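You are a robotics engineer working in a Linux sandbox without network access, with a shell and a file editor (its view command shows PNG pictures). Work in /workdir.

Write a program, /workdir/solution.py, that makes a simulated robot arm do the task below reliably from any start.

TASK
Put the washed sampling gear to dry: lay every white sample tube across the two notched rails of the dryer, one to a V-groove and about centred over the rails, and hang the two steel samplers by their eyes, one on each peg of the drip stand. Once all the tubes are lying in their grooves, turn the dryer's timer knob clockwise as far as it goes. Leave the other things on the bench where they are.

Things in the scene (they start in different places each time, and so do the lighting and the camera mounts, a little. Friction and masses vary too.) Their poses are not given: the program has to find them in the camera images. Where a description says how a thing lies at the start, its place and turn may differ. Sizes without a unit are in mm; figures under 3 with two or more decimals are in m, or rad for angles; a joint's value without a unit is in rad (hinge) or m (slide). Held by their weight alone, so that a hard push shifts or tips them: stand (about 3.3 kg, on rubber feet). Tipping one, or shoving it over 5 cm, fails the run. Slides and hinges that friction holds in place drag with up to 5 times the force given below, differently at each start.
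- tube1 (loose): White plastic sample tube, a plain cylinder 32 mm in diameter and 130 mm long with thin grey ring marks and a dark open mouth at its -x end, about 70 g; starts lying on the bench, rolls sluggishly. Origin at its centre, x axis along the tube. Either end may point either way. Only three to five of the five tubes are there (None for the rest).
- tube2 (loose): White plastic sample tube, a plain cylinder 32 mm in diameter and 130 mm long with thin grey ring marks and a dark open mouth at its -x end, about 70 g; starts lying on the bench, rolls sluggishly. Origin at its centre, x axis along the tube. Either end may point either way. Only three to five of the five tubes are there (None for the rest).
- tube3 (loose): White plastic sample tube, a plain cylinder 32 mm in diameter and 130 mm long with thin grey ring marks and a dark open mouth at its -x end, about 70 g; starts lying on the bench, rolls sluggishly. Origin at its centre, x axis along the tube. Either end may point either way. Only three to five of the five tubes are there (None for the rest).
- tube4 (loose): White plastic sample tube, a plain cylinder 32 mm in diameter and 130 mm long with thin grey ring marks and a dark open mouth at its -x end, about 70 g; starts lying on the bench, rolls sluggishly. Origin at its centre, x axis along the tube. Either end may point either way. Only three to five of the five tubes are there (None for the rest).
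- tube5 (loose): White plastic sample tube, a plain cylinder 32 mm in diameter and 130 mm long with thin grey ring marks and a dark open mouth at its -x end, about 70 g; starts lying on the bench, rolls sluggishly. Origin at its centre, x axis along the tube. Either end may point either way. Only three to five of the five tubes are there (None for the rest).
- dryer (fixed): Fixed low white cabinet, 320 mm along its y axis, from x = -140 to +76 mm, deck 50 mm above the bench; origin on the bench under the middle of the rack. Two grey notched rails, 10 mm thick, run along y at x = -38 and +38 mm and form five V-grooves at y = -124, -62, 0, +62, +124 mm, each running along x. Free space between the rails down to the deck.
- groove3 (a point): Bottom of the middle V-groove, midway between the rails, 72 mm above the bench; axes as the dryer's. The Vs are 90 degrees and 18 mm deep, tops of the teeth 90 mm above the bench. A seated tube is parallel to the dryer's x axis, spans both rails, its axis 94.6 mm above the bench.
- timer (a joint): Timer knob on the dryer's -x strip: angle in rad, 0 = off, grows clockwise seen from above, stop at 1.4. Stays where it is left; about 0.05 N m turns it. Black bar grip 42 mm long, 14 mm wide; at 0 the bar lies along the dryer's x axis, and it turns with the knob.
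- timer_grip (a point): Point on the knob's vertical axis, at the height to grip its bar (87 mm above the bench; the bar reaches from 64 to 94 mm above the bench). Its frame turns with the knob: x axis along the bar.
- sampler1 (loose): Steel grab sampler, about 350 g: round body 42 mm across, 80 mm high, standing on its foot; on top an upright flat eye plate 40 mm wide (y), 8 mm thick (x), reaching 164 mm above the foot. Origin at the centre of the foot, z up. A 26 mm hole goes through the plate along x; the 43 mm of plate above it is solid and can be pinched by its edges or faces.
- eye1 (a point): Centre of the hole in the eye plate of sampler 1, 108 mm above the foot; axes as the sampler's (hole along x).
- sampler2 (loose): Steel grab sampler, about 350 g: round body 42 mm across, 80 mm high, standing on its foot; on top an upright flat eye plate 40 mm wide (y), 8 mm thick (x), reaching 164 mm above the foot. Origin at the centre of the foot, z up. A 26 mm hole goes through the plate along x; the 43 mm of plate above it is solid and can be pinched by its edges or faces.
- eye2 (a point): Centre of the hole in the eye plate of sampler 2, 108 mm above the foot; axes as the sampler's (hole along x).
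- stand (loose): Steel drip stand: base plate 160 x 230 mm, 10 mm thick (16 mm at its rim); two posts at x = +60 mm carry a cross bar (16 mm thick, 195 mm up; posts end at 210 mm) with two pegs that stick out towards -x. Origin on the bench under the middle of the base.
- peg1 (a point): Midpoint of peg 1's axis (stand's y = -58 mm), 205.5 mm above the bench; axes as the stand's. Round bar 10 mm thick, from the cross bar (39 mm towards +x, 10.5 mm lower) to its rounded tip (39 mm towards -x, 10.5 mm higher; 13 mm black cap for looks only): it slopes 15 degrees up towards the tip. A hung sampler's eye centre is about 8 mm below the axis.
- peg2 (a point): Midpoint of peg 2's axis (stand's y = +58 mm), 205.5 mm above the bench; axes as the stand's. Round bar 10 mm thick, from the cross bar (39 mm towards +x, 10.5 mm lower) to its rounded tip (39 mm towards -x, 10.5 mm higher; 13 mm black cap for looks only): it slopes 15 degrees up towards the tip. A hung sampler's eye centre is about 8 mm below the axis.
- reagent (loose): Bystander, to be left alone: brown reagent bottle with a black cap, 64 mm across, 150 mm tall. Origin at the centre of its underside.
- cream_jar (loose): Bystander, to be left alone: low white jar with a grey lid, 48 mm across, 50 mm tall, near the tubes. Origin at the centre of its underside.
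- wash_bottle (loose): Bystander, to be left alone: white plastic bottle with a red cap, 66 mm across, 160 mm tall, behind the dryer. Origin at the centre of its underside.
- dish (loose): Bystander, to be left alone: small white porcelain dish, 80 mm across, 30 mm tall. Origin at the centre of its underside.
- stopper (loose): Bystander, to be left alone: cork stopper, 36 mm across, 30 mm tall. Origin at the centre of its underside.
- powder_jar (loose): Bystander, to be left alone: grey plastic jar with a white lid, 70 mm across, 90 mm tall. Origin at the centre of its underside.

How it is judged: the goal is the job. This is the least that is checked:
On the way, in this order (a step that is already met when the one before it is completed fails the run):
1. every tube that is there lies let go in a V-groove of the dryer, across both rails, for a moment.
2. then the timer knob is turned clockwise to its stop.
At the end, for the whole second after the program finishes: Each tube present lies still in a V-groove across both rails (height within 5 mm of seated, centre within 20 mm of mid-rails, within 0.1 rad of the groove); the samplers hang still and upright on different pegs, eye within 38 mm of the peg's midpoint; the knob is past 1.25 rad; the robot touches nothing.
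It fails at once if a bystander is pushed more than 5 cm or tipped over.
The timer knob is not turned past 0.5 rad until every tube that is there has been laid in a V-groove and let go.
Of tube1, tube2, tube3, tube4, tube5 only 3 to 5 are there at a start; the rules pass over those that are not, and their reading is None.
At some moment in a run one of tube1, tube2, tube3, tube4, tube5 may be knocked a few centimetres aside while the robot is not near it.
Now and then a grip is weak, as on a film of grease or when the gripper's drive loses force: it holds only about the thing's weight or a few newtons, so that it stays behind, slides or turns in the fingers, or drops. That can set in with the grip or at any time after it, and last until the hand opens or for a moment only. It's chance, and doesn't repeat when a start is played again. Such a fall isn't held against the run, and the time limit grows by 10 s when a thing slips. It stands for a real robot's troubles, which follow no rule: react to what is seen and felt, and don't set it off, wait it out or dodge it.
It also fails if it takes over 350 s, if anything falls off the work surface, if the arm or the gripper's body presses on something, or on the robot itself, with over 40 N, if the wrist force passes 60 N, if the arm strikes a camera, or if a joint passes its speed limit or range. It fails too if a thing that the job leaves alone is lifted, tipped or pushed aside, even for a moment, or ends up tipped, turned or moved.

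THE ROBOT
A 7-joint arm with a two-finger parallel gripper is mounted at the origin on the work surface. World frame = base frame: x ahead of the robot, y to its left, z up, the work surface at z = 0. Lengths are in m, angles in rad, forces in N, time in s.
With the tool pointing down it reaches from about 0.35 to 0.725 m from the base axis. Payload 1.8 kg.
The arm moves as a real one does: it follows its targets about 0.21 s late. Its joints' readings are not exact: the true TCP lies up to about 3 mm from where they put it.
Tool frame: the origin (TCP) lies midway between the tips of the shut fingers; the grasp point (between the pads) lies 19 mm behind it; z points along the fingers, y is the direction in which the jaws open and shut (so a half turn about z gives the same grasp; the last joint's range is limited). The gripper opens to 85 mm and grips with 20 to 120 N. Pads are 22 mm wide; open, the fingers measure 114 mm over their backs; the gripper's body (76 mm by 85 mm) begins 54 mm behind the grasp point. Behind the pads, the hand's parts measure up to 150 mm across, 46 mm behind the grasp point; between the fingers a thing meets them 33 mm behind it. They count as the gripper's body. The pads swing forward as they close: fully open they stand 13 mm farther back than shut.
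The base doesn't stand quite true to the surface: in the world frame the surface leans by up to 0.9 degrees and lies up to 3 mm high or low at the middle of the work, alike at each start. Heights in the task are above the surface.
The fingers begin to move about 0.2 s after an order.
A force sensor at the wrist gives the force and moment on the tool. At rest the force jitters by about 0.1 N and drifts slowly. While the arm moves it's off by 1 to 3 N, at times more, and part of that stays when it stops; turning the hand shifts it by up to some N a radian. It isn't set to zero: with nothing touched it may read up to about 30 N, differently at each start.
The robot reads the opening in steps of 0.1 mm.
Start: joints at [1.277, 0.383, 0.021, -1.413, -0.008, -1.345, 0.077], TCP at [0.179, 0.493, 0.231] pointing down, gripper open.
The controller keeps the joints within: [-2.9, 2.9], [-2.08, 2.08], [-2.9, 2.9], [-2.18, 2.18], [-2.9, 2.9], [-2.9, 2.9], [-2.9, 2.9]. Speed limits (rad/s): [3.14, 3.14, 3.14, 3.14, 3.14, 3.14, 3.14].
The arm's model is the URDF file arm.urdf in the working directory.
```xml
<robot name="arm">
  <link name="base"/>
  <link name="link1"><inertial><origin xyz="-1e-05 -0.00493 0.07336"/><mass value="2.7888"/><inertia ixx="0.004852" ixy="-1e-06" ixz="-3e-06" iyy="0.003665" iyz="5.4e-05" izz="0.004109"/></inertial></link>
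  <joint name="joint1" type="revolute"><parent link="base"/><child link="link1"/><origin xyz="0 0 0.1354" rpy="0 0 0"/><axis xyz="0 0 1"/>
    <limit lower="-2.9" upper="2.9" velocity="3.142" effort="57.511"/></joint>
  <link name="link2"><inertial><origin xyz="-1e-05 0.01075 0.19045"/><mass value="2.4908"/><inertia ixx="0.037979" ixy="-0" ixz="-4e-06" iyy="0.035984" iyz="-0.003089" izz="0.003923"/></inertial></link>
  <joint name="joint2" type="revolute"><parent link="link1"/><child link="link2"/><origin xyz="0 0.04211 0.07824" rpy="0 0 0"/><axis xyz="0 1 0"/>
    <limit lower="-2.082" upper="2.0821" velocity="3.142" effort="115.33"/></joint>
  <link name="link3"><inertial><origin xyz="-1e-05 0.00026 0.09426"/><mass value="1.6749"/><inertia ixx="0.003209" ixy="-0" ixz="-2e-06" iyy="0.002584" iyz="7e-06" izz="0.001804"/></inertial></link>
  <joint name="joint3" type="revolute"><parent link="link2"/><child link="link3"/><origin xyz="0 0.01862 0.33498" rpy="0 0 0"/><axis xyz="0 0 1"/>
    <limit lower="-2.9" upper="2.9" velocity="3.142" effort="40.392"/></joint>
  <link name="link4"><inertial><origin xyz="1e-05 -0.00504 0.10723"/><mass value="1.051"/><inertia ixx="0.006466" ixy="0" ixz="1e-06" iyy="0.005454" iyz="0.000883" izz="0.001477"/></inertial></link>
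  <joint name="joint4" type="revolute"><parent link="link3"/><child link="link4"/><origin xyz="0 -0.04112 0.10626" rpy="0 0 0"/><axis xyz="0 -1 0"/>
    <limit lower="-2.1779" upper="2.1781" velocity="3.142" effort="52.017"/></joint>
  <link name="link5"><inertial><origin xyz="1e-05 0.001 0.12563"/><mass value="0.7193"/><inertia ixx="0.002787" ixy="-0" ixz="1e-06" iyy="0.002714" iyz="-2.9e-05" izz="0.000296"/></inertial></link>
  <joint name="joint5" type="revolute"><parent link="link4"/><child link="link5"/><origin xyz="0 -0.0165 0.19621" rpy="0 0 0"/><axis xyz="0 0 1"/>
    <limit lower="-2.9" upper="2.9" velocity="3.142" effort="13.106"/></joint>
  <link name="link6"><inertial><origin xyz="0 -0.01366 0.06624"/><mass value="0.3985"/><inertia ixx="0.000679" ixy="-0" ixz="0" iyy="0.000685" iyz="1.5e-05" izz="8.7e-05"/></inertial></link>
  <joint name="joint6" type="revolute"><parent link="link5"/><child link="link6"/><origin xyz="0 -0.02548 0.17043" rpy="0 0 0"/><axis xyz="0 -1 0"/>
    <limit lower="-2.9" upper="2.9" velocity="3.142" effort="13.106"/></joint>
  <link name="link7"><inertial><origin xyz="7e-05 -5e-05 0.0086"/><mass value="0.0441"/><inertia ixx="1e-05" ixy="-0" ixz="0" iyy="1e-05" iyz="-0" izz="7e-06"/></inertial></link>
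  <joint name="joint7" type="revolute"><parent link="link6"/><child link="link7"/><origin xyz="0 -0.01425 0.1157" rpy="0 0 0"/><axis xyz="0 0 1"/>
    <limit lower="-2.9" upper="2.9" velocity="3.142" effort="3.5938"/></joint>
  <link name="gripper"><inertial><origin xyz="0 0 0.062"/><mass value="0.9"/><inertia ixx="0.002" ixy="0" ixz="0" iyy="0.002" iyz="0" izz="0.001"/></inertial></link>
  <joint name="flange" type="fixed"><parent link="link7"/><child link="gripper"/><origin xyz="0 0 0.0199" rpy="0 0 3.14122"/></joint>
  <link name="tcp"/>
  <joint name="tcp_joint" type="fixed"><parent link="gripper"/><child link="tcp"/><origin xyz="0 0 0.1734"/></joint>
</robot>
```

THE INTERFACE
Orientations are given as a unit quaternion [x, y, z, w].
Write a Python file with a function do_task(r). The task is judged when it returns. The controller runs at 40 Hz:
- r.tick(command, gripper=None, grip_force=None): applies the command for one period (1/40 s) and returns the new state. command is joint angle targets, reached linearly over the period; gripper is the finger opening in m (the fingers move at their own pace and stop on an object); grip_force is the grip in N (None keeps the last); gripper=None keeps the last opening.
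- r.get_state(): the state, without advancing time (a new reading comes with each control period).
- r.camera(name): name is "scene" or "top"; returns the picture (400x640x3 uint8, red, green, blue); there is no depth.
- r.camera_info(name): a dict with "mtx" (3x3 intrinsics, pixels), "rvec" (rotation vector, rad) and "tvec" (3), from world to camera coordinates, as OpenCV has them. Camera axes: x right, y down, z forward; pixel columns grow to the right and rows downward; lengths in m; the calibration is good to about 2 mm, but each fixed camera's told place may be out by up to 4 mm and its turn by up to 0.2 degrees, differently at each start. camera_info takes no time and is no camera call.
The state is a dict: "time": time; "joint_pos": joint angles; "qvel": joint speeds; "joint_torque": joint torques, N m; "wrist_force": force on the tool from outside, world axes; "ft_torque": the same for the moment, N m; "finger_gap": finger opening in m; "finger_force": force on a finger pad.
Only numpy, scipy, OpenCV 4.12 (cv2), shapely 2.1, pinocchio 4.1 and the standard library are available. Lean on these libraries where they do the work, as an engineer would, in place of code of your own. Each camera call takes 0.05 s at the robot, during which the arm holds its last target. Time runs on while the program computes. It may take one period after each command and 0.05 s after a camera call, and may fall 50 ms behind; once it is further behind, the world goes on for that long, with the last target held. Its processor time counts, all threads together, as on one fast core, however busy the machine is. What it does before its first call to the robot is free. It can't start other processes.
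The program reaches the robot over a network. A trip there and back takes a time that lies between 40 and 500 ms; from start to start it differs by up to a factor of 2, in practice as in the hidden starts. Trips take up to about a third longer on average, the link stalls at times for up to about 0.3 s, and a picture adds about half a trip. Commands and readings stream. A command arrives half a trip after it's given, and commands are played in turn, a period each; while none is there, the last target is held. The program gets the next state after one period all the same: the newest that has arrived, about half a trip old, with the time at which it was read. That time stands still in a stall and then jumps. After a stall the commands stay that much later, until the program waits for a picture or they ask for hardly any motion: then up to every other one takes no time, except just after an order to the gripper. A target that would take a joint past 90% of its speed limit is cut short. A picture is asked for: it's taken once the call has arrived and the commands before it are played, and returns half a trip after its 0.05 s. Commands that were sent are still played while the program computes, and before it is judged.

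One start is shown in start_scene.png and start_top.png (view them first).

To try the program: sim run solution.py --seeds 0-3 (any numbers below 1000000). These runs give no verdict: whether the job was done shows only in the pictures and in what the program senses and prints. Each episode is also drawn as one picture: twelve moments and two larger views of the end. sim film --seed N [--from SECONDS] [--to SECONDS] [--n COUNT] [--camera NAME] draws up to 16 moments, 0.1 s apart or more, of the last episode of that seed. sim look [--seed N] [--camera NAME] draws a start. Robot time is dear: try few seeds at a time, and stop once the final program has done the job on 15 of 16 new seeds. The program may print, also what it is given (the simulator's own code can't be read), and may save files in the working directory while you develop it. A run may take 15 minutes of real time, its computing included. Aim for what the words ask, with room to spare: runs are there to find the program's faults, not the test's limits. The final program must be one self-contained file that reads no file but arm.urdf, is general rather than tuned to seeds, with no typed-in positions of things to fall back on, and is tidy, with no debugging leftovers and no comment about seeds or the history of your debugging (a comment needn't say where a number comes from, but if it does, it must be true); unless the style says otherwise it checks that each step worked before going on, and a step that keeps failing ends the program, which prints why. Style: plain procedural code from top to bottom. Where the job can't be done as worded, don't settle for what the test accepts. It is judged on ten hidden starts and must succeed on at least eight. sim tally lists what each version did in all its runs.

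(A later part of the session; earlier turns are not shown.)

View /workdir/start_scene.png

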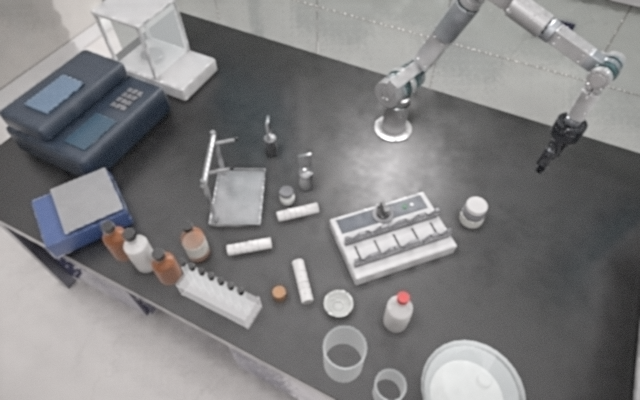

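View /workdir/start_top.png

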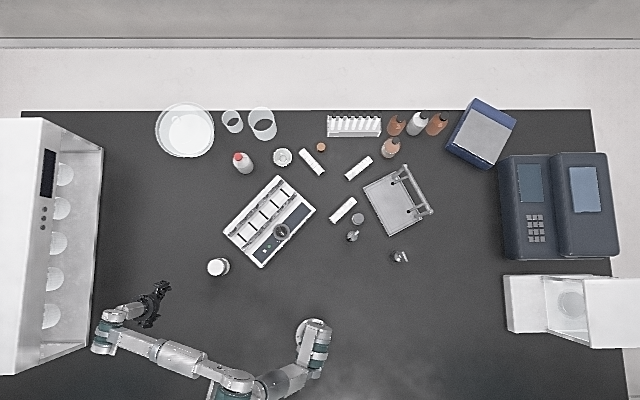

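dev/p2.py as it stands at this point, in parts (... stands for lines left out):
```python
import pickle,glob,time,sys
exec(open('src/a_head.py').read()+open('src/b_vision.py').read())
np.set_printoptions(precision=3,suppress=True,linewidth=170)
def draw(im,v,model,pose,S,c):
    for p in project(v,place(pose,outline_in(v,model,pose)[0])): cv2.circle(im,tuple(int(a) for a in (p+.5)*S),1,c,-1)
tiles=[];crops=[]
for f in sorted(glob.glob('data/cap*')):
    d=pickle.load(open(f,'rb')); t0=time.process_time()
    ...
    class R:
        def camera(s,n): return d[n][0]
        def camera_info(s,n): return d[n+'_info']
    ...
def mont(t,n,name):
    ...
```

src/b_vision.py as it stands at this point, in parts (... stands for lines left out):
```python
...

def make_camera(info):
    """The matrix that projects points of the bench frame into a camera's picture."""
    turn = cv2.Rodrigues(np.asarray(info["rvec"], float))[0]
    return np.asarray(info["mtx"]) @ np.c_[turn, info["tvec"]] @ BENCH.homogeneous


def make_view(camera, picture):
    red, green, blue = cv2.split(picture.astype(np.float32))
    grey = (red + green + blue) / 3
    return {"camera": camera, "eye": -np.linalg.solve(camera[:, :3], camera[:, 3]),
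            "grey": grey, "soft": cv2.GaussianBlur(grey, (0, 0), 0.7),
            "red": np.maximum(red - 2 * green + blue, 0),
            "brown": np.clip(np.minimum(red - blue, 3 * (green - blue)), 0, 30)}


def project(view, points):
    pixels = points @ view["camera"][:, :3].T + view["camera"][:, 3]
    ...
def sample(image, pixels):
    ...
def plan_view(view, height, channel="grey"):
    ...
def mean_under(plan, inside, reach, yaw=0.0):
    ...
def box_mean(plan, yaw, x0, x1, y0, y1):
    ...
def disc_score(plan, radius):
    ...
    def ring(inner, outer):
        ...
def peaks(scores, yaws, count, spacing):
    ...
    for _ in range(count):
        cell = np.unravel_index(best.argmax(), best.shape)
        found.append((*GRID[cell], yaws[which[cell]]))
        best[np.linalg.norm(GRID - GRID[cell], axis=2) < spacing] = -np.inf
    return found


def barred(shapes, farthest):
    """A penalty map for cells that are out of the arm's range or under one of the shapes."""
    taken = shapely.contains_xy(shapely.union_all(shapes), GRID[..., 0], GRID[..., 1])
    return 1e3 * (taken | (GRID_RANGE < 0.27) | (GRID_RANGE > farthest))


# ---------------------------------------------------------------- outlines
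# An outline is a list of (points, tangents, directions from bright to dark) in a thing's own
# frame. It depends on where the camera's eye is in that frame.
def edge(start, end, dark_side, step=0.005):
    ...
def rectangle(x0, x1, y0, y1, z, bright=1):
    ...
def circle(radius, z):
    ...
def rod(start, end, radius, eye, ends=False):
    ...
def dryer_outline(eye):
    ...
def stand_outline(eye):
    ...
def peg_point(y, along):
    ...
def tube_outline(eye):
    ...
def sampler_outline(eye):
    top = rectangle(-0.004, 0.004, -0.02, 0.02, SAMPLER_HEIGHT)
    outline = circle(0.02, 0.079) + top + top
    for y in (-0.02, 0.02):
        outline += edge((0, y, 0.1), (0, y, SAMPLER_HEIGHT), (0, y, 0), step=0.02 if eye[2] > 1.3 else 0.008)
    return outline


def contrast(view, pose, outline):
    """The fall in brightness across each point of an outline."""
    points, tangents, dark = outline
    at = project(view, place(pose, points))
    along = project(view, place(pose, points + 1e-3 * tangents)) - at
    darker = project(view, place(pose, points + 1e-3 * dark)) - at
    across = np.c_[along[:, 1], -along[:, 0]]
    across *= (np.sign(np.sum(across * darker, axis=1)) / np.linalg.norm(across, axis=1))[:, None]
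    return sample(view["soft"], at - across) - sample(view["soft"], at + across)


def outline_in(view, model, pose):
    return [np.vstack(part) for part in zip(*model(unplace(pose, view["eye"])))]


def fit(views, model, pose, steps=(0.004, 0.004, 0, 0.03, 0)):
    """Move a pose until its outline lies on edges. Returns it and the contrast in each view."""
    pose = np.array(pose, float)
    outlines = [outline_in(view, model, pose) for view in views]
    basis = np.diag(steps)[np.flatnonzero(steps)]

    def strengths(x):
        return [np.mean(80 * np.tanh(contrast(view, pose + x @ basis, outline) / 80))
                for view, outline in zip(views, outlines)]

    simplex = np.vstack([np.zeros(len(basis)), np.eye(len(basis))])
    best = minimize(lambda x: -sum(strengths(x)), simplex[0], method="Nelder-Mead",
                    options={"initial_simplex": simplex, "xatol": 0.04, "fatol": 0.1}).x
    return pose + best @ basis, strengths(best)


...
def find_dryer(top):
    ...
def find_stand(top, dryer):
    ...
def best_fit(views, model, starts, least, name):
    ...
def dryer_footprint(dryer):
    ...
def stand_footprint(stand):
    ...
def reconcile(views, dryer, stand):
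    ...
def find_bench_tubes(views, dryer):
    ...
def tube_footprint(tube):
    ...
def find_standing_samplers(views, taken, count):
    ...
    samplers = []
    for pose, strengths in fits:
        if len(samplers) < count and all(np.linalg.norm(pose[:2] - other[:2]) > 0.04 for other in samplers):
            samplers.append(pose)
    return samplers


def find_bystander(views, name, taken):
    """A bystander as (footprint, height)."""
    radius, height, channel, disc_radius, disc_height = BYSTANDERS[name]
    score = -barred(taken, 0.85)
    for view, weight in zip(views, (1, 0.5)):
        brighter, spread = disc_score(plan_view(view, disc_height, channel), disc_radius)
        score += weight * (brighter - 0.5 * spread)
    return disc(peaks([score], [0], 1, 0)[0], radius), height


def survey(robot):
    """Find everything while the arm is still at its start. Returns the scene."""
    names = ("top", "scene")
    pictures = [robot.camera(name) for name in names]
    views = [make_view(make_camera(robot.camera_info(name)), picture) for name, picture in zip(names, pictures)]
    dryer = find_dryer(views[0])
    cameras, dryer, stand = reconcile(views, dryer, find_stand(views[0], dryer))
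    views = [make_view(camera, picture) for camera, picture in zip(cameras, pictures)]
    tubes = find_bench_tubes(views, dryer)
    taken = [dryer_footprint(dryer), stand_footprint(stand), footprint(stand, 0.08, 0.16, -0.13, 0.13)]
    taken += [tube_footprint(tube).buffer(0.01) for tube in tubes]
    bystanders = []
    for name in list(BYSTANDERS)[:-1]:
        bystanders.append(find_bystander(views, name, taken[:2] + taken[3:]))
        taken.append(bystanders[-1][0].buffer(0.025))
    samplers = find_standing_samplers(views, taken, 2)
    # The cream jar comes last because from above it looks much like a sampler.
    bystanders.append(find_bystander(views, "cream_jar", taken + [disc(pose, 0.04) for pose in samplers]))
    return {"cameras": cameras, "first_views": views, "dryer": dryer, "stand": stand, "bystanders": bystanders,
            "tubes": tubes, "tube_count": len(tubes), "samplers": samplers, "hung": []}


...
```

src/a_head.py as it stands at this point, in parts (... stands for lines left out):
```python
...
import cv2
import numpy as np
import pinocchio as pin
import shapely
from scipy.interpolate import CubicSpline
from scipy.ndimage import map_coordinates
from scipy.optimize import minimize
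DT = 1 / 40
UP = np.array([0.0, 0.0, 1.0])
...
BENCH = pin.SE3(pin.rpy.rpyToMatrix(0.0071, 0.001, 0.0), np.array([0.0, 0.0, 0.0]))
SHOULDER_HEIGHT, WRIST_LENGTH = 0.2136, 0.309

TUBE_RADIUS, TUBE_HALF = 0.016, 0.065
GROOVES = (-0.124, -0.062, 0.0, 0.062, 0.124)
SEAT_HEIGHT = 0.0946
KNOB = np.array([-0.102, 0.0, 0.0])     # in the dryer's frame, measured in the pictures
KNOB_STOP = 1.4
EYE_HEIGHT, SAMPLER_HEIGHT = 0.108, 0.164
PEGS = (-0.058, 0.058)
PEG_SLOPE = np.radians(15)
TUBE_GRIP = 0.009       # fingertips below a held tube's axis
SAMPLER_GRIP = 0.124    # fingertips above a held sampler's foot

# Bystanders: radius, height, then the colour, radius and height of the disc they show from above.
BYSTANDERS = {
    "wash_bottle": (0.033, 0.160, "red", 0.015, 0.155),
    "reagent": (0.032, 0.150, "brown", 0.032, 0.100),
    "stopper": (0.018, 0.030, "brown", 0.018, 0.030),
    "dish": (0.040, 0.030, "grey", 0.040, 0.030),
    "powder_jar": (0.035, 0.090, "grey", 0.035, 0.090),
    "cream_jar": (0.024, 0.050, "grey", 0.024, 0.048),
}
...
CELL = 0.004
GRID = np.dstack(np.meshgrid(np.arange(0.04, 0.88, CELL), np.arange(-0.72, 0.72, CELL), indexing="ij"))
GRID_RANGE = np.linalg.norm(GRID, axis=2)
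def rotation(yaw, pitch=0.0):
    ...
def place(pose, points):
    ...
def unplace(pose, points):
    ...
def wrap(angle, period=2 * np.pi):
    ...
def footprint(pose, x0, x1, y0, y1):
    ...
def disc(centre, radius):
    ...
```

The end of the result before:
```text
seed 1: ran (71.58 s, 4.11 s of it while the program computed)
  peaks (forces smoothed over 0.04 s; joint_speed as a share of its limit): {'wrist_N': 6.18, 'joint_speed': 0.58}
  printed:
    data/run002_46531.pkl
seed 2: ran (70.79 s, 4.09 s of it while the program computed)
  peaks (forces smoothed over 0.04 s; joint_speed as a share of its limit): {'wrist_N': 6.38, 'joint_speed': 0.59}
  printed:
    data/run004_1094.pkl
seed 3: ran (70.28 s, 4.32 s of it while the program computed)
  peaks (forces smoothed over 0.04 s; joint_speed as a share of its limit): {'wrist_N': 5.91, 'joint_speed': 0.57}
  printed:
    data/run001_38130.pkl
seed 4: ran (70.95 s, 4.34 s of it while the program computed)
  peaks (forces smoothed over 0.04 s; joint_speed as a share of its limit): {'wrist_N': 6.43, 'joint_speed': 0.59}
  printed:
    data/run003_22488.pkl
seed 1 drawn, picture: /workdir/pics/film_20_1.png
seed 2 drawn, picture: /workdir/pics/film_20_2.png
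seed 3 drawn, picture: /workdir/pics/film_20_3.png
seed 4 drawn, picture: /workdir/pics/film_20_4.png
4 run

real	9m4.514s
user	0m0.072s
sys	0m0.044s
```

```bash
cd /workdir; python3 -c "
import pickle,glob,cv2,numpy as np
z=lambda x:cv2.resize(x,None,fx=3,fy=3,interpolation=cv2.INTER_CUBIC)
for k,name in ((0,'m'),(2,'m1')):
  rows=[]
  for i in (1+k,2+k):
    L=pickle.load(open(glob.glob('data/run%03d*'%i)[0],'rb')); P=L['pics']
    rows.append(np.hstack([z(P[-2][2][120:310,170:490]),z(P[-1][2][110:300,165:505])]))
  cv2.imwrite('pics/%s.png'%name,np.vstack(rows)[...,::-1])"
```

View /workdir/pics/m.png

View /workdir/pics/m1.png

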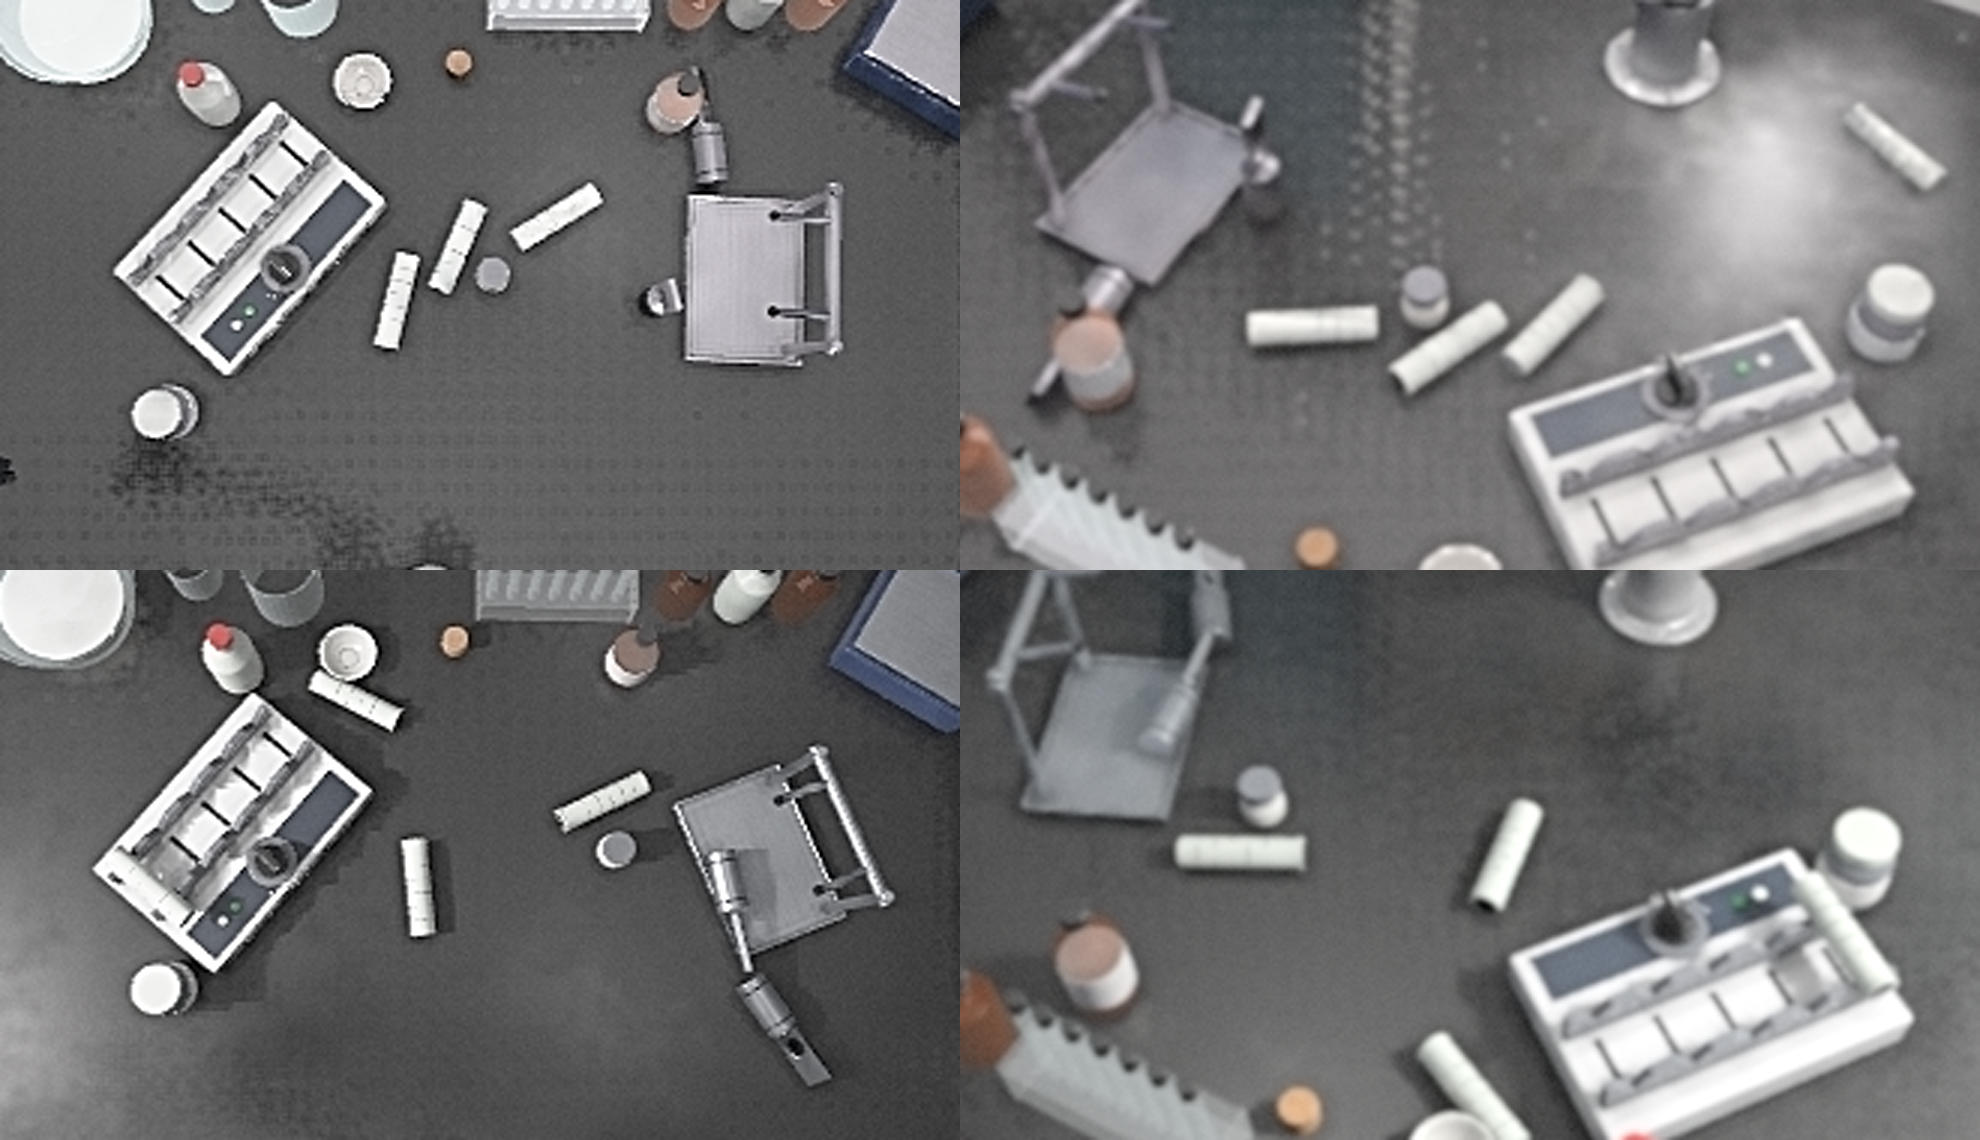

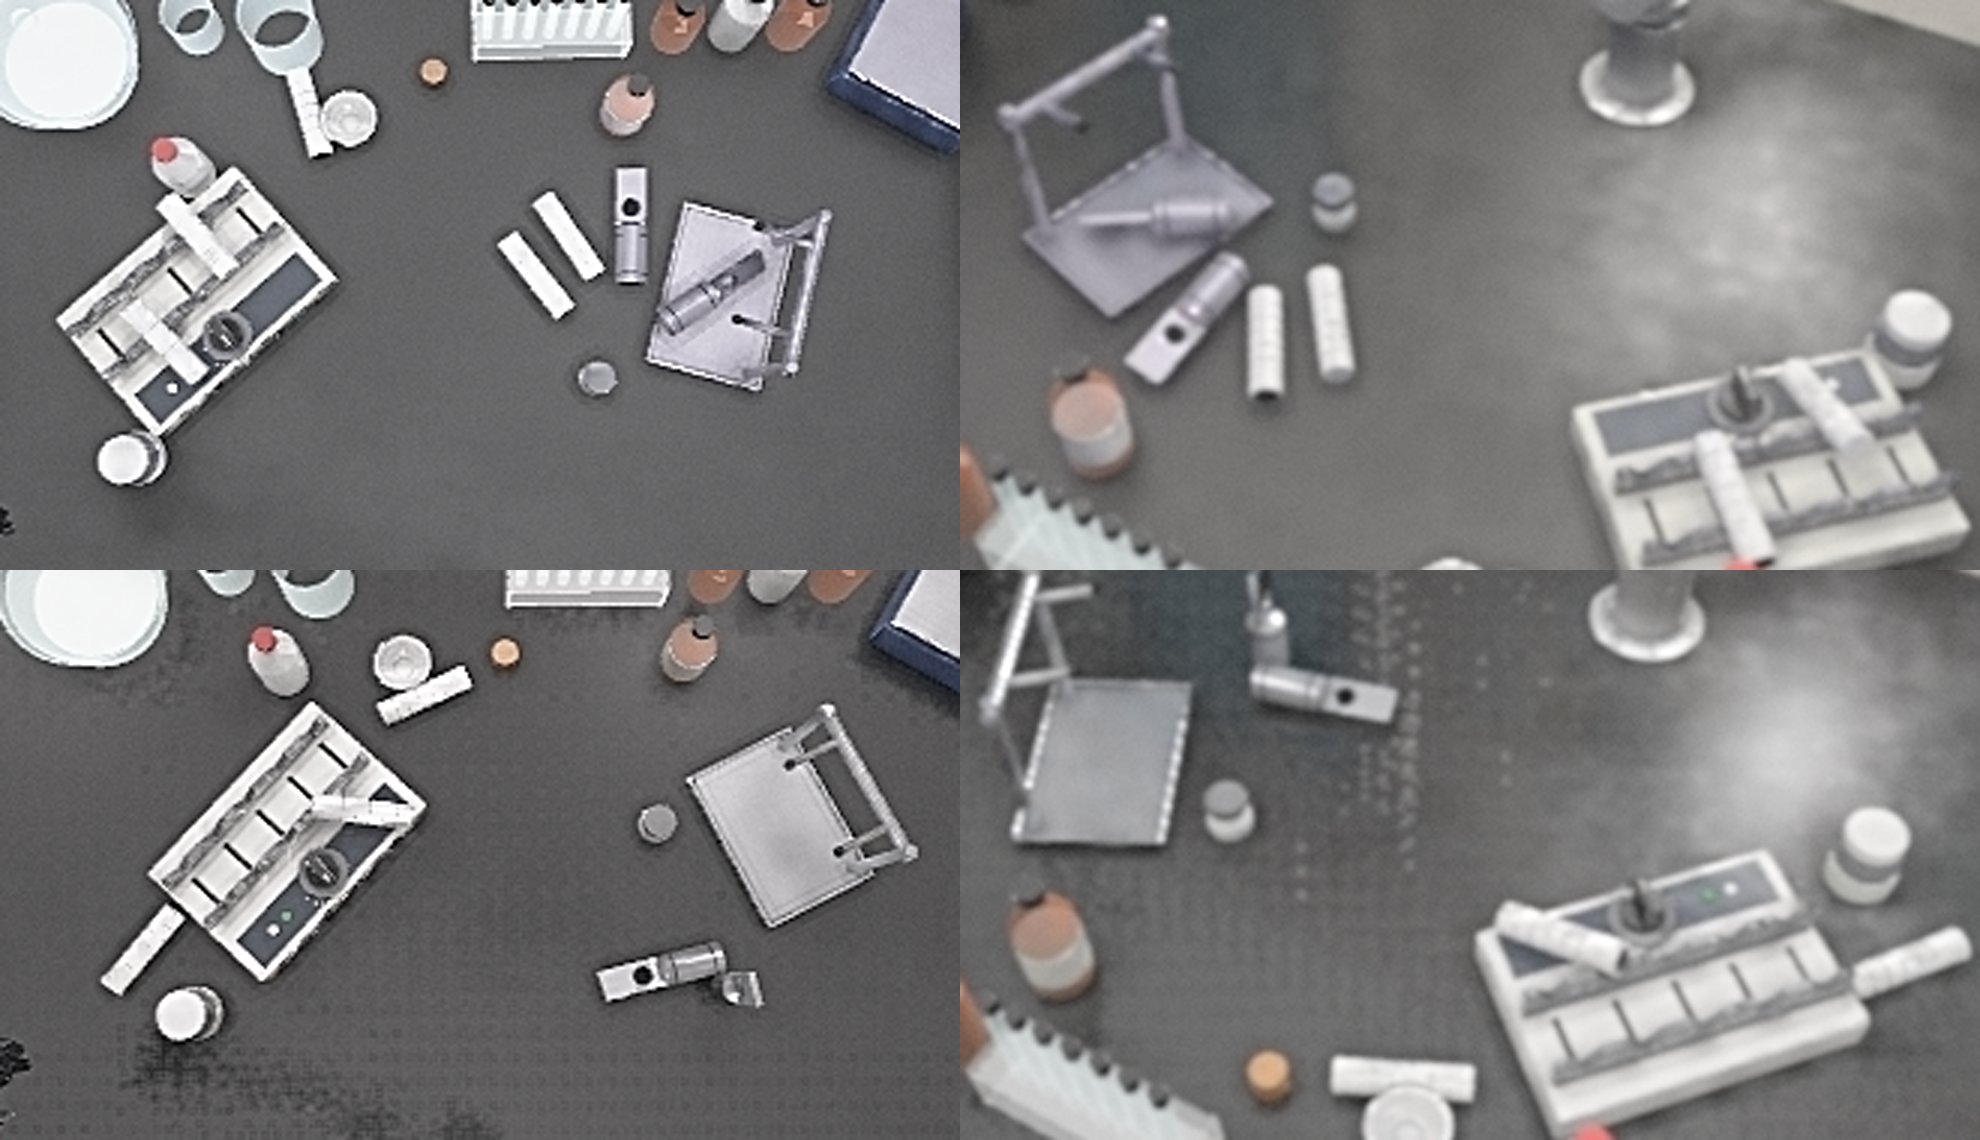

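```bash
cd /workdir; python3 - <<'E'
s=open('src/b_vision.py').read()

s=s.replace('''def barred(shapes, farthest):
    """A penalty map for cells that are out of the arm's range or under one of the shapes."""
    taken = shapely.contains_xy(shapely.union_all(shapes), GRID[..., 0], GRID[..., 1])
    return 1e3 * (taken | (GRID_RANGE < 0.27) | (GRID_RANGE > farthest))''','''def barred(shapes, farthest, nearest=0.27):
    """A penalty map for cells that are out of the arm's range or under one of the shapes."""
    taken = shapely.contains_xy(shapely.union_all(shapes), GRID[..., 0], GRID[..., 1])
    return 1e3 * (taken | (GRID_RANGE < nearest) | (GRID_RANGE > farthest))''')

s=s.replace('''def contrast(view, pose, outline):
    """The fall in brightness across each point of an outline."""''','''def fallen_sampler_outline(eye):
    """The body of a sampler on its side, with x from its foot towards its plate."""
    return rod((0, 0, 0), (0.08, 0, 0), SAMPLER_RADIUS, eye, ends=True)[:3]


def contrast(view, pose, outline, new):
    """The mean fall in brightness across an outline or, if `new`, its gain in edge since the first picture."""''')
s=s.replace('''    return sample(view["soft"], at - across) - sample(view["soft"], at + across)
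''','''
    def fall(image):
        return 80 * np.tanh((sample(image, at - across) - sample(image, at + across)) / 80)

    if new:
        return np.mean(np.maximum(np.abs(fall(view["soft"])) - np.abs(fall(view["first"])), 0))
    return np.mean(fall(view["soft"]))
''')
s=s.replace("steps=(0.004, 0.004, 0, 0.03, 0)):","steps=(0.004, 0.004, 0, 0.03, 0), new=False):")
s=s.replace('''        return [np.mean(80 * np.tanh(contrast(view, pose + x @ basis, outline) / 80))
                for view, outline in zip(views, outlines)]''','''        return [contrast(view, pose + x @ basis, outline, new) for view, outline in zip(views, outlines)]''')
s=s.replace('''def make_view(camera, picture):
    red, green, blue = cv2.split(picture.astype(np.float32))
    grey = (red + green + blue) / 3
    return {"camera": camera, "eye": -np.linalg.solve(camera[:, :3], camera[:, 3]),
            "grey": grey, "soft": cv2.GaussianBlur(grey, (0, 0), 0.7),
''','''def make_view(camera, picture, first_view=None):
    red, green, blue = cv2.split(picture.astype(np.float32))
    grey = (red + green + blue) / 3
    soft = cv2.GaussianBlur(grey, (0, 0), 0.7)
    first = soft if first_view is None else first_view["soft"]
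    return {"camera": camera, "eye": -np.linalg.solve(camera[:, :3], camera[:, 3]),
            "grey": grey, "soft": soft, "first": first, "change": np.minimum(np.abs(soft - first), 40),
''')
s=s.replace('''def find_bystander(''','''def axis_points(pose, start, end):
    return place(pose, np.outer(np.linspace(start, end, 14), (1, 0, 0)))


def along_axis(view, channel, pose, start, end):
    """A picture's values along part of a thing's x axis."""
    return sample(view[channel], project(view, axis_points(pose, start, end)))


def fit_free_tube(views, pose):
    """Fit a tube at any height and slope. Returns its pose and how well it shows."""
    pose, strengths = fit(views, tube_outline, pose, (0.004, 0.004, 0.004, 0.04, 0.06), new=True)
    white = np.percentile(along_axis(views[0], "grey", pose, -0.055, 0.055), 20)
    return pose, np.sqrt(np.prod(strengths)) * np.clip((white - 140) / 50, 0, 1)


def is_apart(tube, others):
    return all(np.linalg.norm(axis_points(tube, -0.04, 0.04)[:, None] - axis_points(other, -0.06, 0.06), axis=2)
               .min(axis=1).mean() > 0.02 for other in others)


def find_racked_tubes(views, dryer):
    tubes = []
    for y in GROOVES:
        seats = [np.r_[place(dryer, (x, y, SEAT_HEIGHT)), dryer[3], 0] for x in np.arange(-0.032, 0.033, 0.004)]
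        seat = max(seats, key=lambda pose: new_edges(views, tube_outline, pose))
        pose, score = fit_free_tube(views, seat)
        DEBUG.append(('rack',unplace(dryer,pose[:3]),wrap(pose[3]-dryer[3],np.pi),pose[4],score))
        if score > 18 and is_apart(pose, tubes):
            tubes.append(pose)
    return tubes


def new_edges(views, model, pose):
    return sum(contrast(view, pose, outline_in(view, model, pose), True) for view in views)


def find_stray_tube(views, known):
    """A tube that has fallen anywhere: outline it from above, then try heights along that line of sight."""
    top, level = views[0], 0.06
    plan = plan_view(top, level, "change") * np.clip((plan_view(top, level) - 140) / 50, 0, 1)
    for tube in known:
        centre = top["eye"] + (tube[:3] - top["eye"]) * (level - top["eye"][2]) / (tube[2] - top["eye"][2])
        plan[shapely.contains_xy(tube_footprint(np.r_[centre, tube[3:]]).buffer(0.004), GRID[..., 0], GRID[..., 1])] = 0
    yaws = np.radians(np.arange(0, 180, 7.5))
    scores = [1.6 * box_mean(plan, yaw, -0.065, 0.065, -0.015, 0.015) - box_mean(plan, yaw, -0.075, 0.075, -0.024, 0.024)
              for yaw in yaws]
    fits = []
    for x, y, yaw in peaks(np.array(scores) - barred([], 0.85, 0.18), yaws, 4, 0.02):
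        sight = (np.array([x, y, level]) - top["eye"]) / (level - top["eye"][2])
        poses = [np.r_[top["eye"] + sight * (z - top["eye"][2]), yaw + turn, pitch]
                 for z in np.arange(TUBE_RADIUS, 0.13, 0.008) for pitch in np.arange(-0.6, 0.61, 0.15) for turn in (-0.1, 0, 0.1)
                 if z - TUBE_HALF * abs(np.sin(pitch)) > 0.01]
        poses.sort(key=lambda pose: -new_edges(views, tube_outline, pose))
        fits += [fit_free_tube(views, pose) for pose in poses[:3]]
    fits = [(pose, score) for pose, score in fits if is_apart(pose, known)]
    DEBUG.append(('stray',sorted([round(s,1) for p,s in fits])[::-1]))
    pose, score = max(fits, key=lambda result: result[1], default=(None, 0))
    if score < 12:
        return None
    if pose[2] < TUBE_RADIUS + 0.006:
        pose[[2, 4]] = TUBE_RADIUS, 0
    return pose


def find_tubes(views, scene):
    tubes = find_bench_tubes(views, scene["dryer"]) + find_racked_tubes(views, scene["dryer"])
    while len(tubes) < scene["tube_count"]:
        stray = find_stray_tube(views, tubes)
        if stray is None:
            break
        tubes.append(stray)
    return tubes


def support_height(scene, point):
    return 0.011 if shapely.contains_xy(stand_footprint(scene["stand"]), *point[:2]) else 0.0


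def find_dropped_sampler(views, scene, taken):
    """The likeliest sampler, upright or on its side (pitch 0 or FALLEN), among what has changed."""
    top = views[0]
    penalty = barred(taken, 0.82, 0.25)
    plan = plan_view(top, 0.025, "change")
    yaws = np.radians(np.arange(0, 360, 7.5))
    scores = [2 * box_mean(plan, yaw, -0.04, 0.04, -0.02, 0.02) - 1.2 * box_mean(plan, yaw, -0.052, 0.04, -0.03, 0.03)
              + 0.5 * box_mean(plan, yaw, 0.04, 0.122, -0.005, 0.005) for yaw in yaws]
    found = []
    for x, y, yaw in peaks(np.array(scores) - penalty, yaws, 8, 0.016):
        start = np.r_[x - 0.04 * np.cos(yaw), y - 0.04 * np.sin(yaw), SAMPLER_RADIUS + support_height(scene, (x, y)), yaw, 0]
        pose, strengths = fit(views, fallen_sampler_outline, start, (0.004, 0.004, 0, 0.08, 0), new=True)
        plate = np.mean([along_axis(view, "change", pose, 0.085, 0.16).mean() for view in views])
        found.append((np.dot(strengths, (1, 0.6)) * min(plate / 25, 1), pose, True, strengths, plate))
    yaws = np.radians(np.arange(0, 180, 15))
    scores = sum(disc_score(plan_view(view, 0.083, "change"), 0.02)[0] + plan_view(view, SAMPLER_HEIGHT, "change") / 2
                 for view in views)
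    for x, y, _ in peaks([scores - penalty], [0], 8, 0.012):
        starts = [np.array([x, y, support_height(scene, (x, y)), yaw, 0]) for yaw in yaws]
        for start in sorted(starts, key=lambda pose: -new_edges(views, sampler_outline, pose))[:2]:
            pose, strengths = fit(views, sampler_outline, start, (0.003, 0.003, 0, 0.25, 0), new=True)
            found.append((np.dot(strengths, (1, 0.6)), pose, False, strengths, 0))
    found.sort(key=lambda result: -result[0])
    DEBUG.append(('sam',[(round(f[0],1),f[1][:2].round(2).tolist(),f[2],int(f[3][0]),int(f[3][1]),int(f[4])) for f in found[:1]+[g for g in found if g[2]!=found[0][2]][:1]]))
    return found[0][:3]


def find_bystander(''')
open('src/b_vision.py','w').write(s)
s=open('src/a_head.py').read()
s=s.replace("EYE_HEIGHT, SAMPLER_HEIGHT = 0.108, 0.164","SAMPLER_RADIUS, EYE_HEIGHT, SAMPLER_HEIGHT = 0.021, 0.108, 0.164")
open('src/a_head.py','w').write(s)
E
cat > dev/p3.py <<'E'
import pickle,glob,time,sys
exec(open('src/a_head.py').read()+open('src/b_vision.py').read())
np.set_printoptions(precision=3,suppress=True,linewidth=170,legacy='1.25')
def draw(im,v,model,pose,S,c):
    for p in project(v,place(pose,outline_in(v,model,pose)[0])): cv2.circle(im,tuple(int(a) for a in (p+.5)*S),1,c,-1)
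rows=[]
for n in map(int,sys.argv[1:]):
    L=pickle.load(open(glob.glob('data/run%03d*'%n)[0],'rb')); P=L['pics']
    pairs=[(P[i][2],P[i+1][2]) for i in range(len(P)-1) if P[i][0]=='top']
    class R:
        def camera(s,n): return pairs[0][n=='scene']
        def camera_info(s,n): return L['info'][n]
    sc=survey(R()); print('== run',n,sc['tube_count'])
    for k,pics in enumerate(pairs[1:]):
        views=[make_view(c,p,f) for c,p,f in zip(sc['cameras'],pics,sc['first_views'])]
        DEBUG.clear(); t0=time.process_time(); tubes=find_tubes(views,sc)
        print(k,len(tubes),[round(d[4]) for d in DEBUG if d[0]=='rack'],[d[1][:4] for d in DEBUG if d[0]=='stray'],round(time.process_time()-t0,1))
        for d in DEBUG:
            if d[0]=='rack' and d[4]>12: print('      ',d[1:])
    DEBUG.clear(); taken=[dryer_footprint(sc['dryer'])]+[tube_footprint(t).buffer(.01) for t in tubes]; sm=[]
    for i in range(3):
        s,p,fallen=find_dropped_sampler(views,sc,taken); sm.append((p,fallen)); print('   ',DEBUG[-1])
        taken.append(footprint(p,-.03,.17,-.03,.03) if fallen else disc(p,.04))
    ims=[]
    for v,pic in zip(views,pics):
        S=3; im=cv2.resize(pic,None,fx=S,fy=S,interpolation=cv2.INTER_CUBIC)
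        for t in tubes: draw(im,v,tube_outline,t,S,(255,0,0))
        for p,f in sm[:2]: draw(im,v,fallen_sampler_outline if f else sampler_outline,p,S,(255,255,0))
        ims.append(im)
    rows.append(np.hstack([ims[0][360:930,510:1470],ims[1][330:900,495:1515]]))
cv2.imwrite('pics/m.png',np.vstack(rows[-4:])[...,::-1])
E
OMP_NUM_THREADS=1 python3 dev/p3.py 0 1 2 3 4
```

View /workdir/pics/m.png

```text
== run 0 3
0 3 [0, 0, 0, 0, 0] [] 2.7
1 3 [29, 1, 0, 0, 0] [] 2.9
       (array([ 0.005, -0.123,  0.094]), -0.007468207913495339, 0.00644261968692539, 28.788351)
2 3 [32, 31, 0, 0, 0] [] 2.8
       (array([ 0.005, -0.124,  0.097]), -0.016897026507085133, -0.00582473702788366, 31.613293)
       (array([ 0.005, -0.062,  0.093]), -0.0276580392876542, 0.07805736432597557, 31.24768)
3 3 [32, 34, 31, 0, 0] [] 2.6
       (array([ 0.005, -0.124,  0.097]), -0.015312355900715113, -0.0060049852492517885, 31.6058)
       (array([ 0.004, -0.063,  0.093]), -0.03259018085399612, 0.09061561805764187, 33.546234)
       (array([ 0.004, -0.001,  0.097]), -0.012405758892915397, 0.024462044016792146, 31.025854)
4 3 [32, 33, 31, 0, 0] [] 2.9
       (array([ 0.004, -0.124,  0.097]), -0.017333616010912767, 0.0021050636724188536, 31.516037)
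       (array([ 0.005, -0.062,  0.093]), -0.03231502888937943, 0.08226232519066601, 33.416046)
       (array([ 0.004, -0.001,  0.097]), -0.012029168221352471, 0.026139182908206087, 30.981096)
    ('sam', [(21.3, [0.64, -0.33], False, 14, 11, 0), (1.9, [0.62, -0.19], True, 1, 0, 21)])
    ('sam', [(26.3, [0.52, -0.36], False, 18, 12, 0), (1.9, [0.62, -0.19], True, 1, 0, 21)])
    ('sam', [(1.9, [0.62, -0.19], True, 1, 0, 21), (0.4, [0.44, -0.15], False, 0, 0, 0)])
== run 1 5
0 5 [0, 0, 0, 0, 0] [] 3.0
1 5 [0, 0, 0, 0, 0] [] 2.8
2 5 [0, 0, 0, 0, 0] [] 2.7
3 5 [0, 0, 0, 0, 0] [[13.1, 11.5, 11.0, 5.9]] 7.2
4 5 [0, 0, 0, 0, 0] [[13.6, 13.5, 9.6, 4.2]] 8.1
5 5 [0, 0, 0, 0, 0] [[33.4, 33.3, 33.3, 30.7], [13.4, 13.3, 10.9, 2.3]] 14.8
    ('sam', [(69.1, [0.43, -0.31], False, 46, 36, 0), (39.3, [0.38, 0.06], True, 33, 32, 18)])
    ('sam', [(69.1, [0.43, -0.31], False, 46, 36, 0), (39.3, [0.38, 0.06], True, 33, 32, 18)])
    ('sam', [(69.1, [0.43, -0.31], False, 46, 36, 0), (39.3, [0.38, 0.06], True, 33, 32, 18)])
== run 2 4
0 4 [0, 0, 0, 0, 0] [] 3.0
1 4 [0, 0, 0, 0, 0] [] 2.7
2 4 [0, 0, 0, 0, 0] [] 2.7
3 4 [0, 0, 0, 0, 23] [] 2.8
       (array([-0.014,  0.123,  0.1  ]), -0.0018413927833575983, 0.02668957067052657, 23.236162)
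4 4 [0, 0, 0, 0, 23] [] 2.5
       (array([-0.014,  0.123,  0.1  ]), -0.001191265312237011, 0.027124247637827947, 23.188805)
5 4 [0, 0, 0, 0, 23] [] 3.0
       (array([-0.014,  0.123,  0.1  ]), -0.001725882575853932, 0.03129654474850901, 23.146055)
    ('sam', [(67.5, [0.5, 0.02], True, 40, 44, 28), (52.7, [0.66, 0.06], False, 51, 1, 0)])
    ('sam', [(52.7, [0.66, 0.06], False, 51, 1, 0), (12.2, [0.5, -0.44], True, 21, 7, 11)])
    ('sam', [(20.1, [0.35, -0.38], False, 11, 14, 0), (12.2, [0.5, -0.44], True, 21, 7, 11)])
== run 3 5
0 5 [0, 0, 0, 0, 0] [] 2.7
1 5 [0, 0, 0, 0, 0] [] 2.7
2 5 [0, 0, 0, 0, 0] [] 2.8
3 5 [0, 0, 0, 28, 0] [] 3.1
       (array([-0.061,  0.061,  0.093]), -0.013788312271467706, 0.425252229534326, 27.538904)
4 5 [5, 33, 0, 28, 0] [] 2.9
       (array([ 0.021, -0.061,  0.093]), -0.013126073071449085, 0.025841403949077028, 33.381)
       (array([-0.062,  0.06 ,  0.093]), -0.04946294512598137, 0.452108294082372, 27.863693)
5 5 [1, 33, 0, 28, 0] [] 3.2
       (array([ 0.021, -0.061,  0.093]), -0.011166077087084059, 0.022923813738223643, 33.419914)
       (array([-0.061,  0.061,  0.092]), -0.059977281709129304, 0.4658567814332947, 27.799124)
    ('sam', [(105.1, [0.65, -0.29], True, 70, 57, 39), (46.9, [0.56, -0.25], False, 39, 11, 0)])
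    ('sam', [(46.9, [0.56, -0.25], False, 39, 11, 0), (35.3, [0.51, -0.47], True, 33, 3, 35)])
    ('sam', [(35.3, [0.51, -0.47], True, 33, 3, 35), (31.2, [0.48, -0.26], False, 26, 7, 0)])
== run 4 3
0 3 [0, 0, 0, 0, 0] [] 2.8
1 3 [0, 0, 0, 0, 0] [] 2.7
2 3 [0, 0, 0, 0, 0] [] 2.9
3 3 [0, 0, 0, 0, 0] [[18.9, 17.6, 17.3, 16.1]] 7.9
4 3 [0, 9, 0, 0, 0] [[32.5, 32.2, 32.2, 32.0]] 8.1
5 3 [0, 9, 0, 0, 0] [[31.9, 31.9, 31.8, 31.8]] 7.6
    ('sam', [(99.0, [0.29, -0.19], True, 70, 47, 39), (33.9, [0.63, 0.08], False, 33, 0, 0)])
    ('sam', [(40.3, [0.65, 0.08], False, 39, 0, 0), (1.8, [0.6, 0.06], True, 3, 1, 9)])
    ('sam', [(12.3, [0.4, -0.23], False, 0, 20, 0), (1.8, [0.6, 0.06], True, 3, 1, 9)])
```

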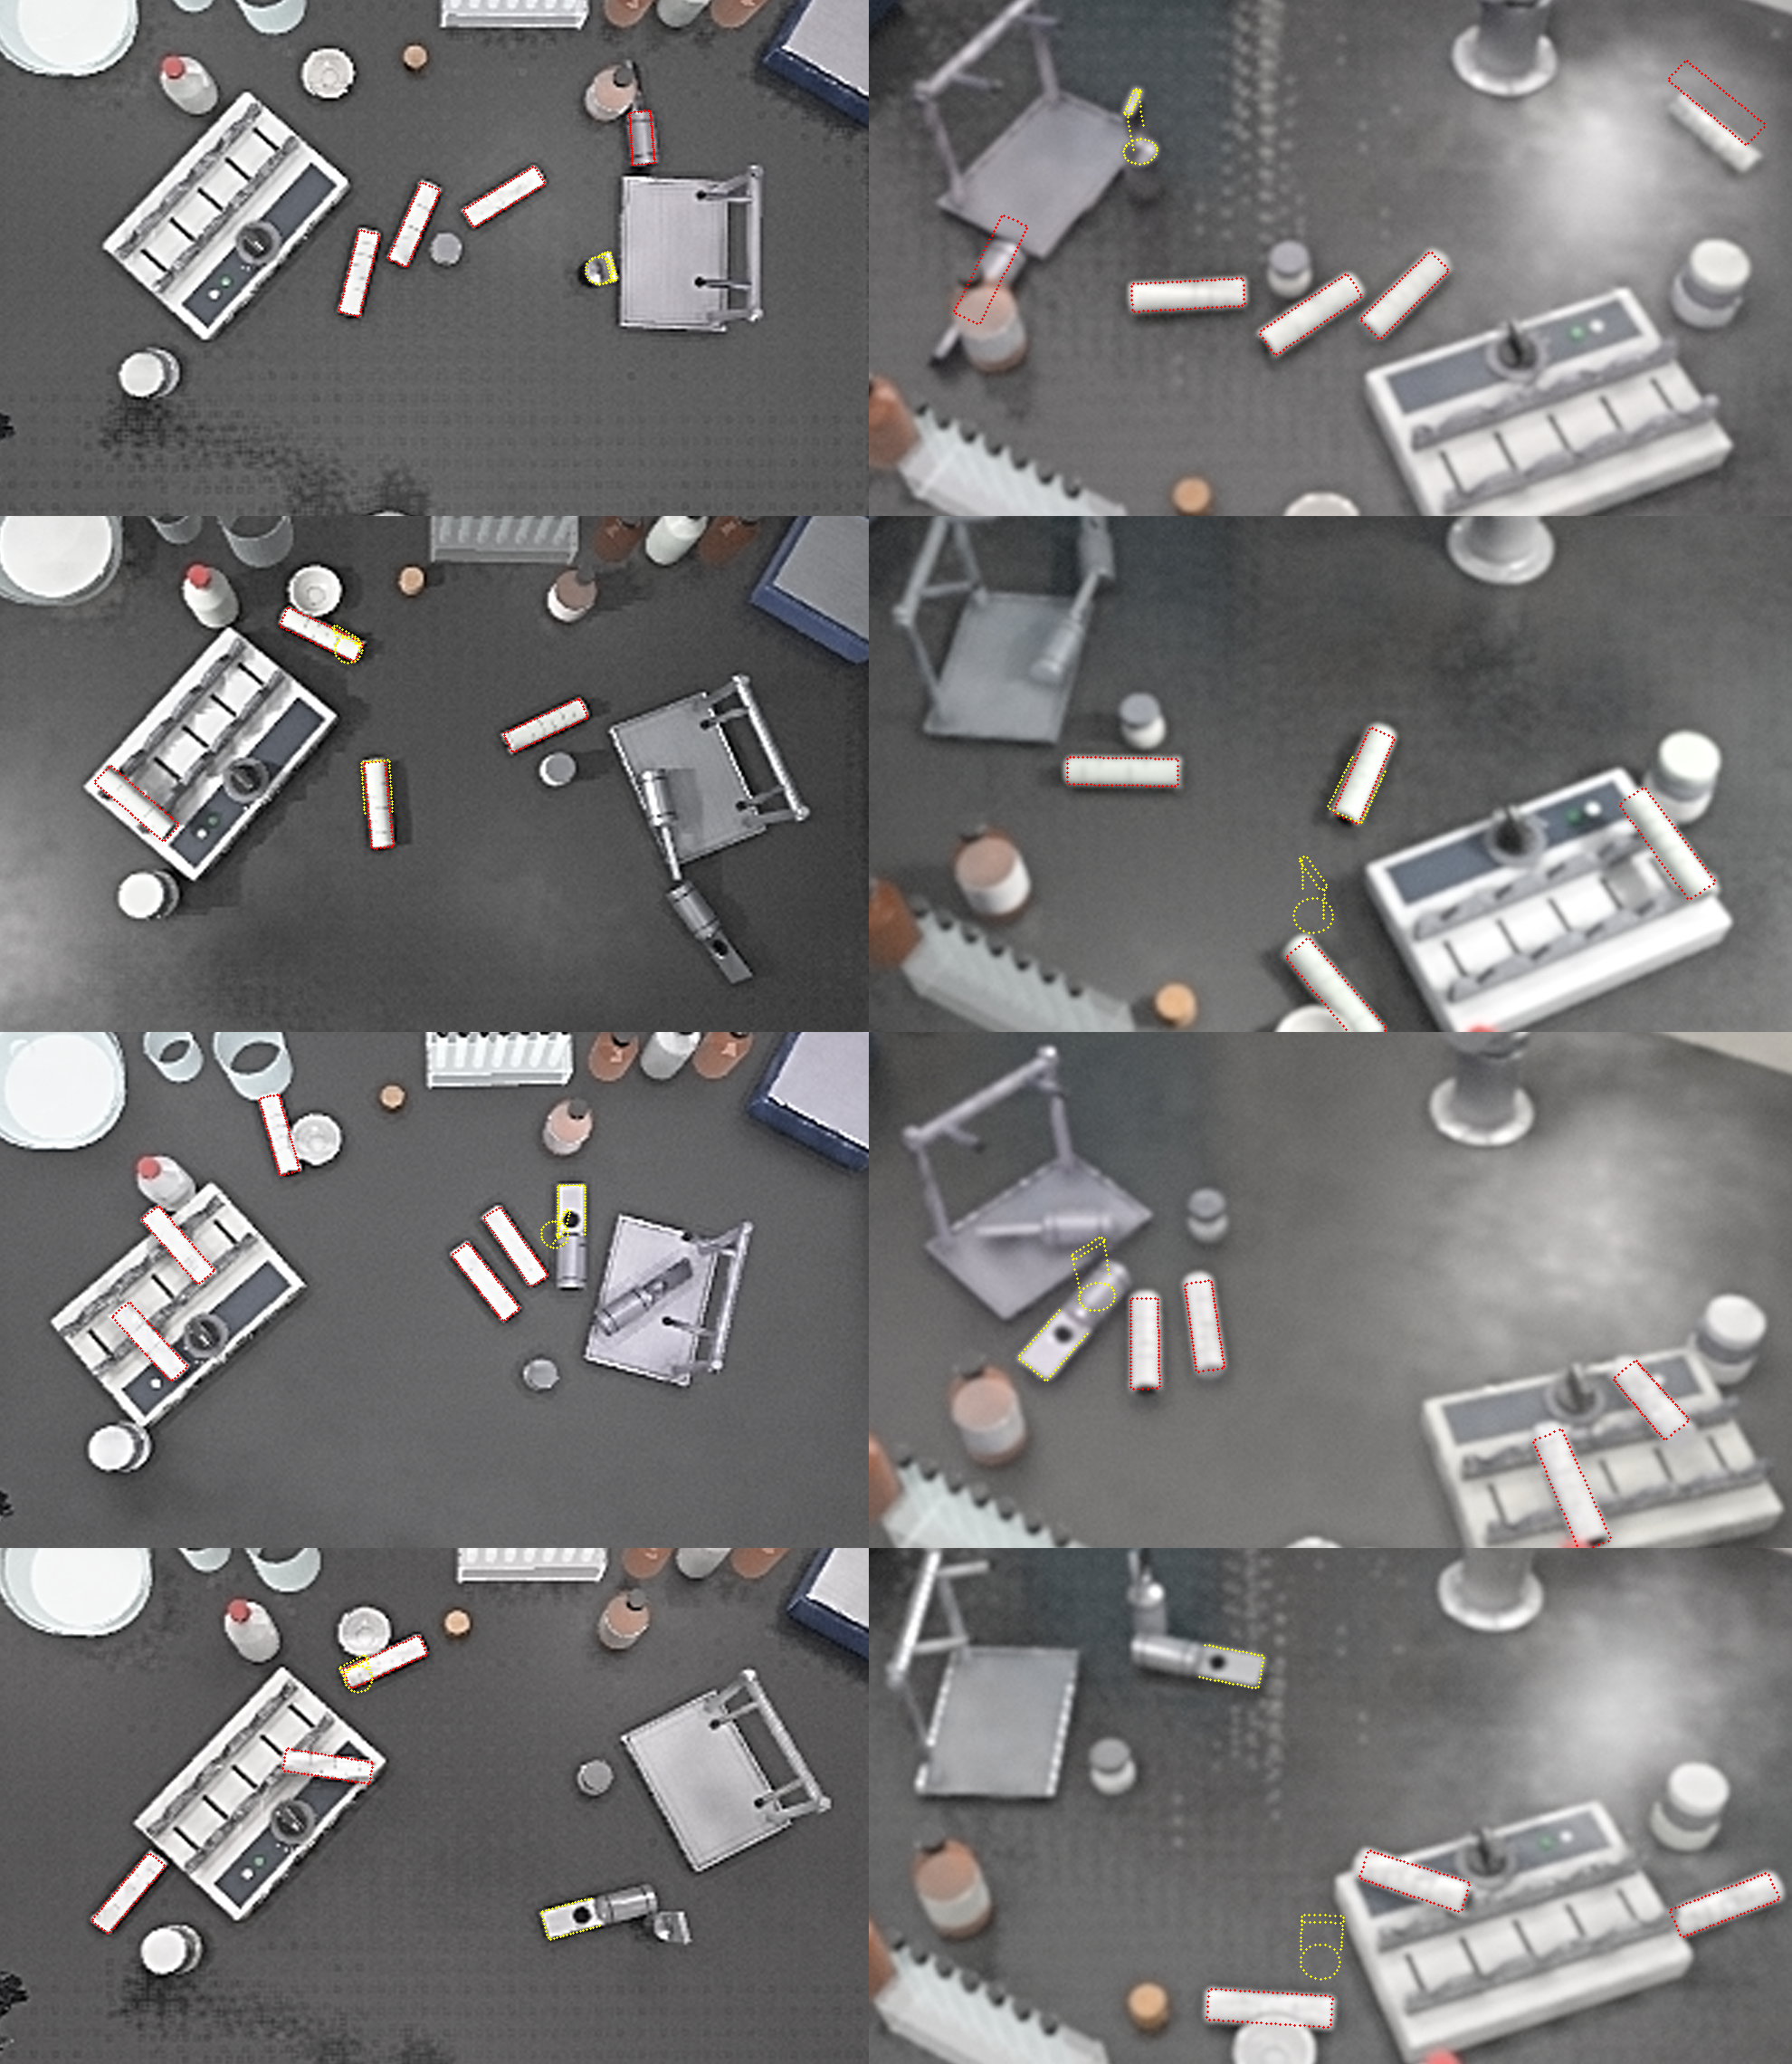

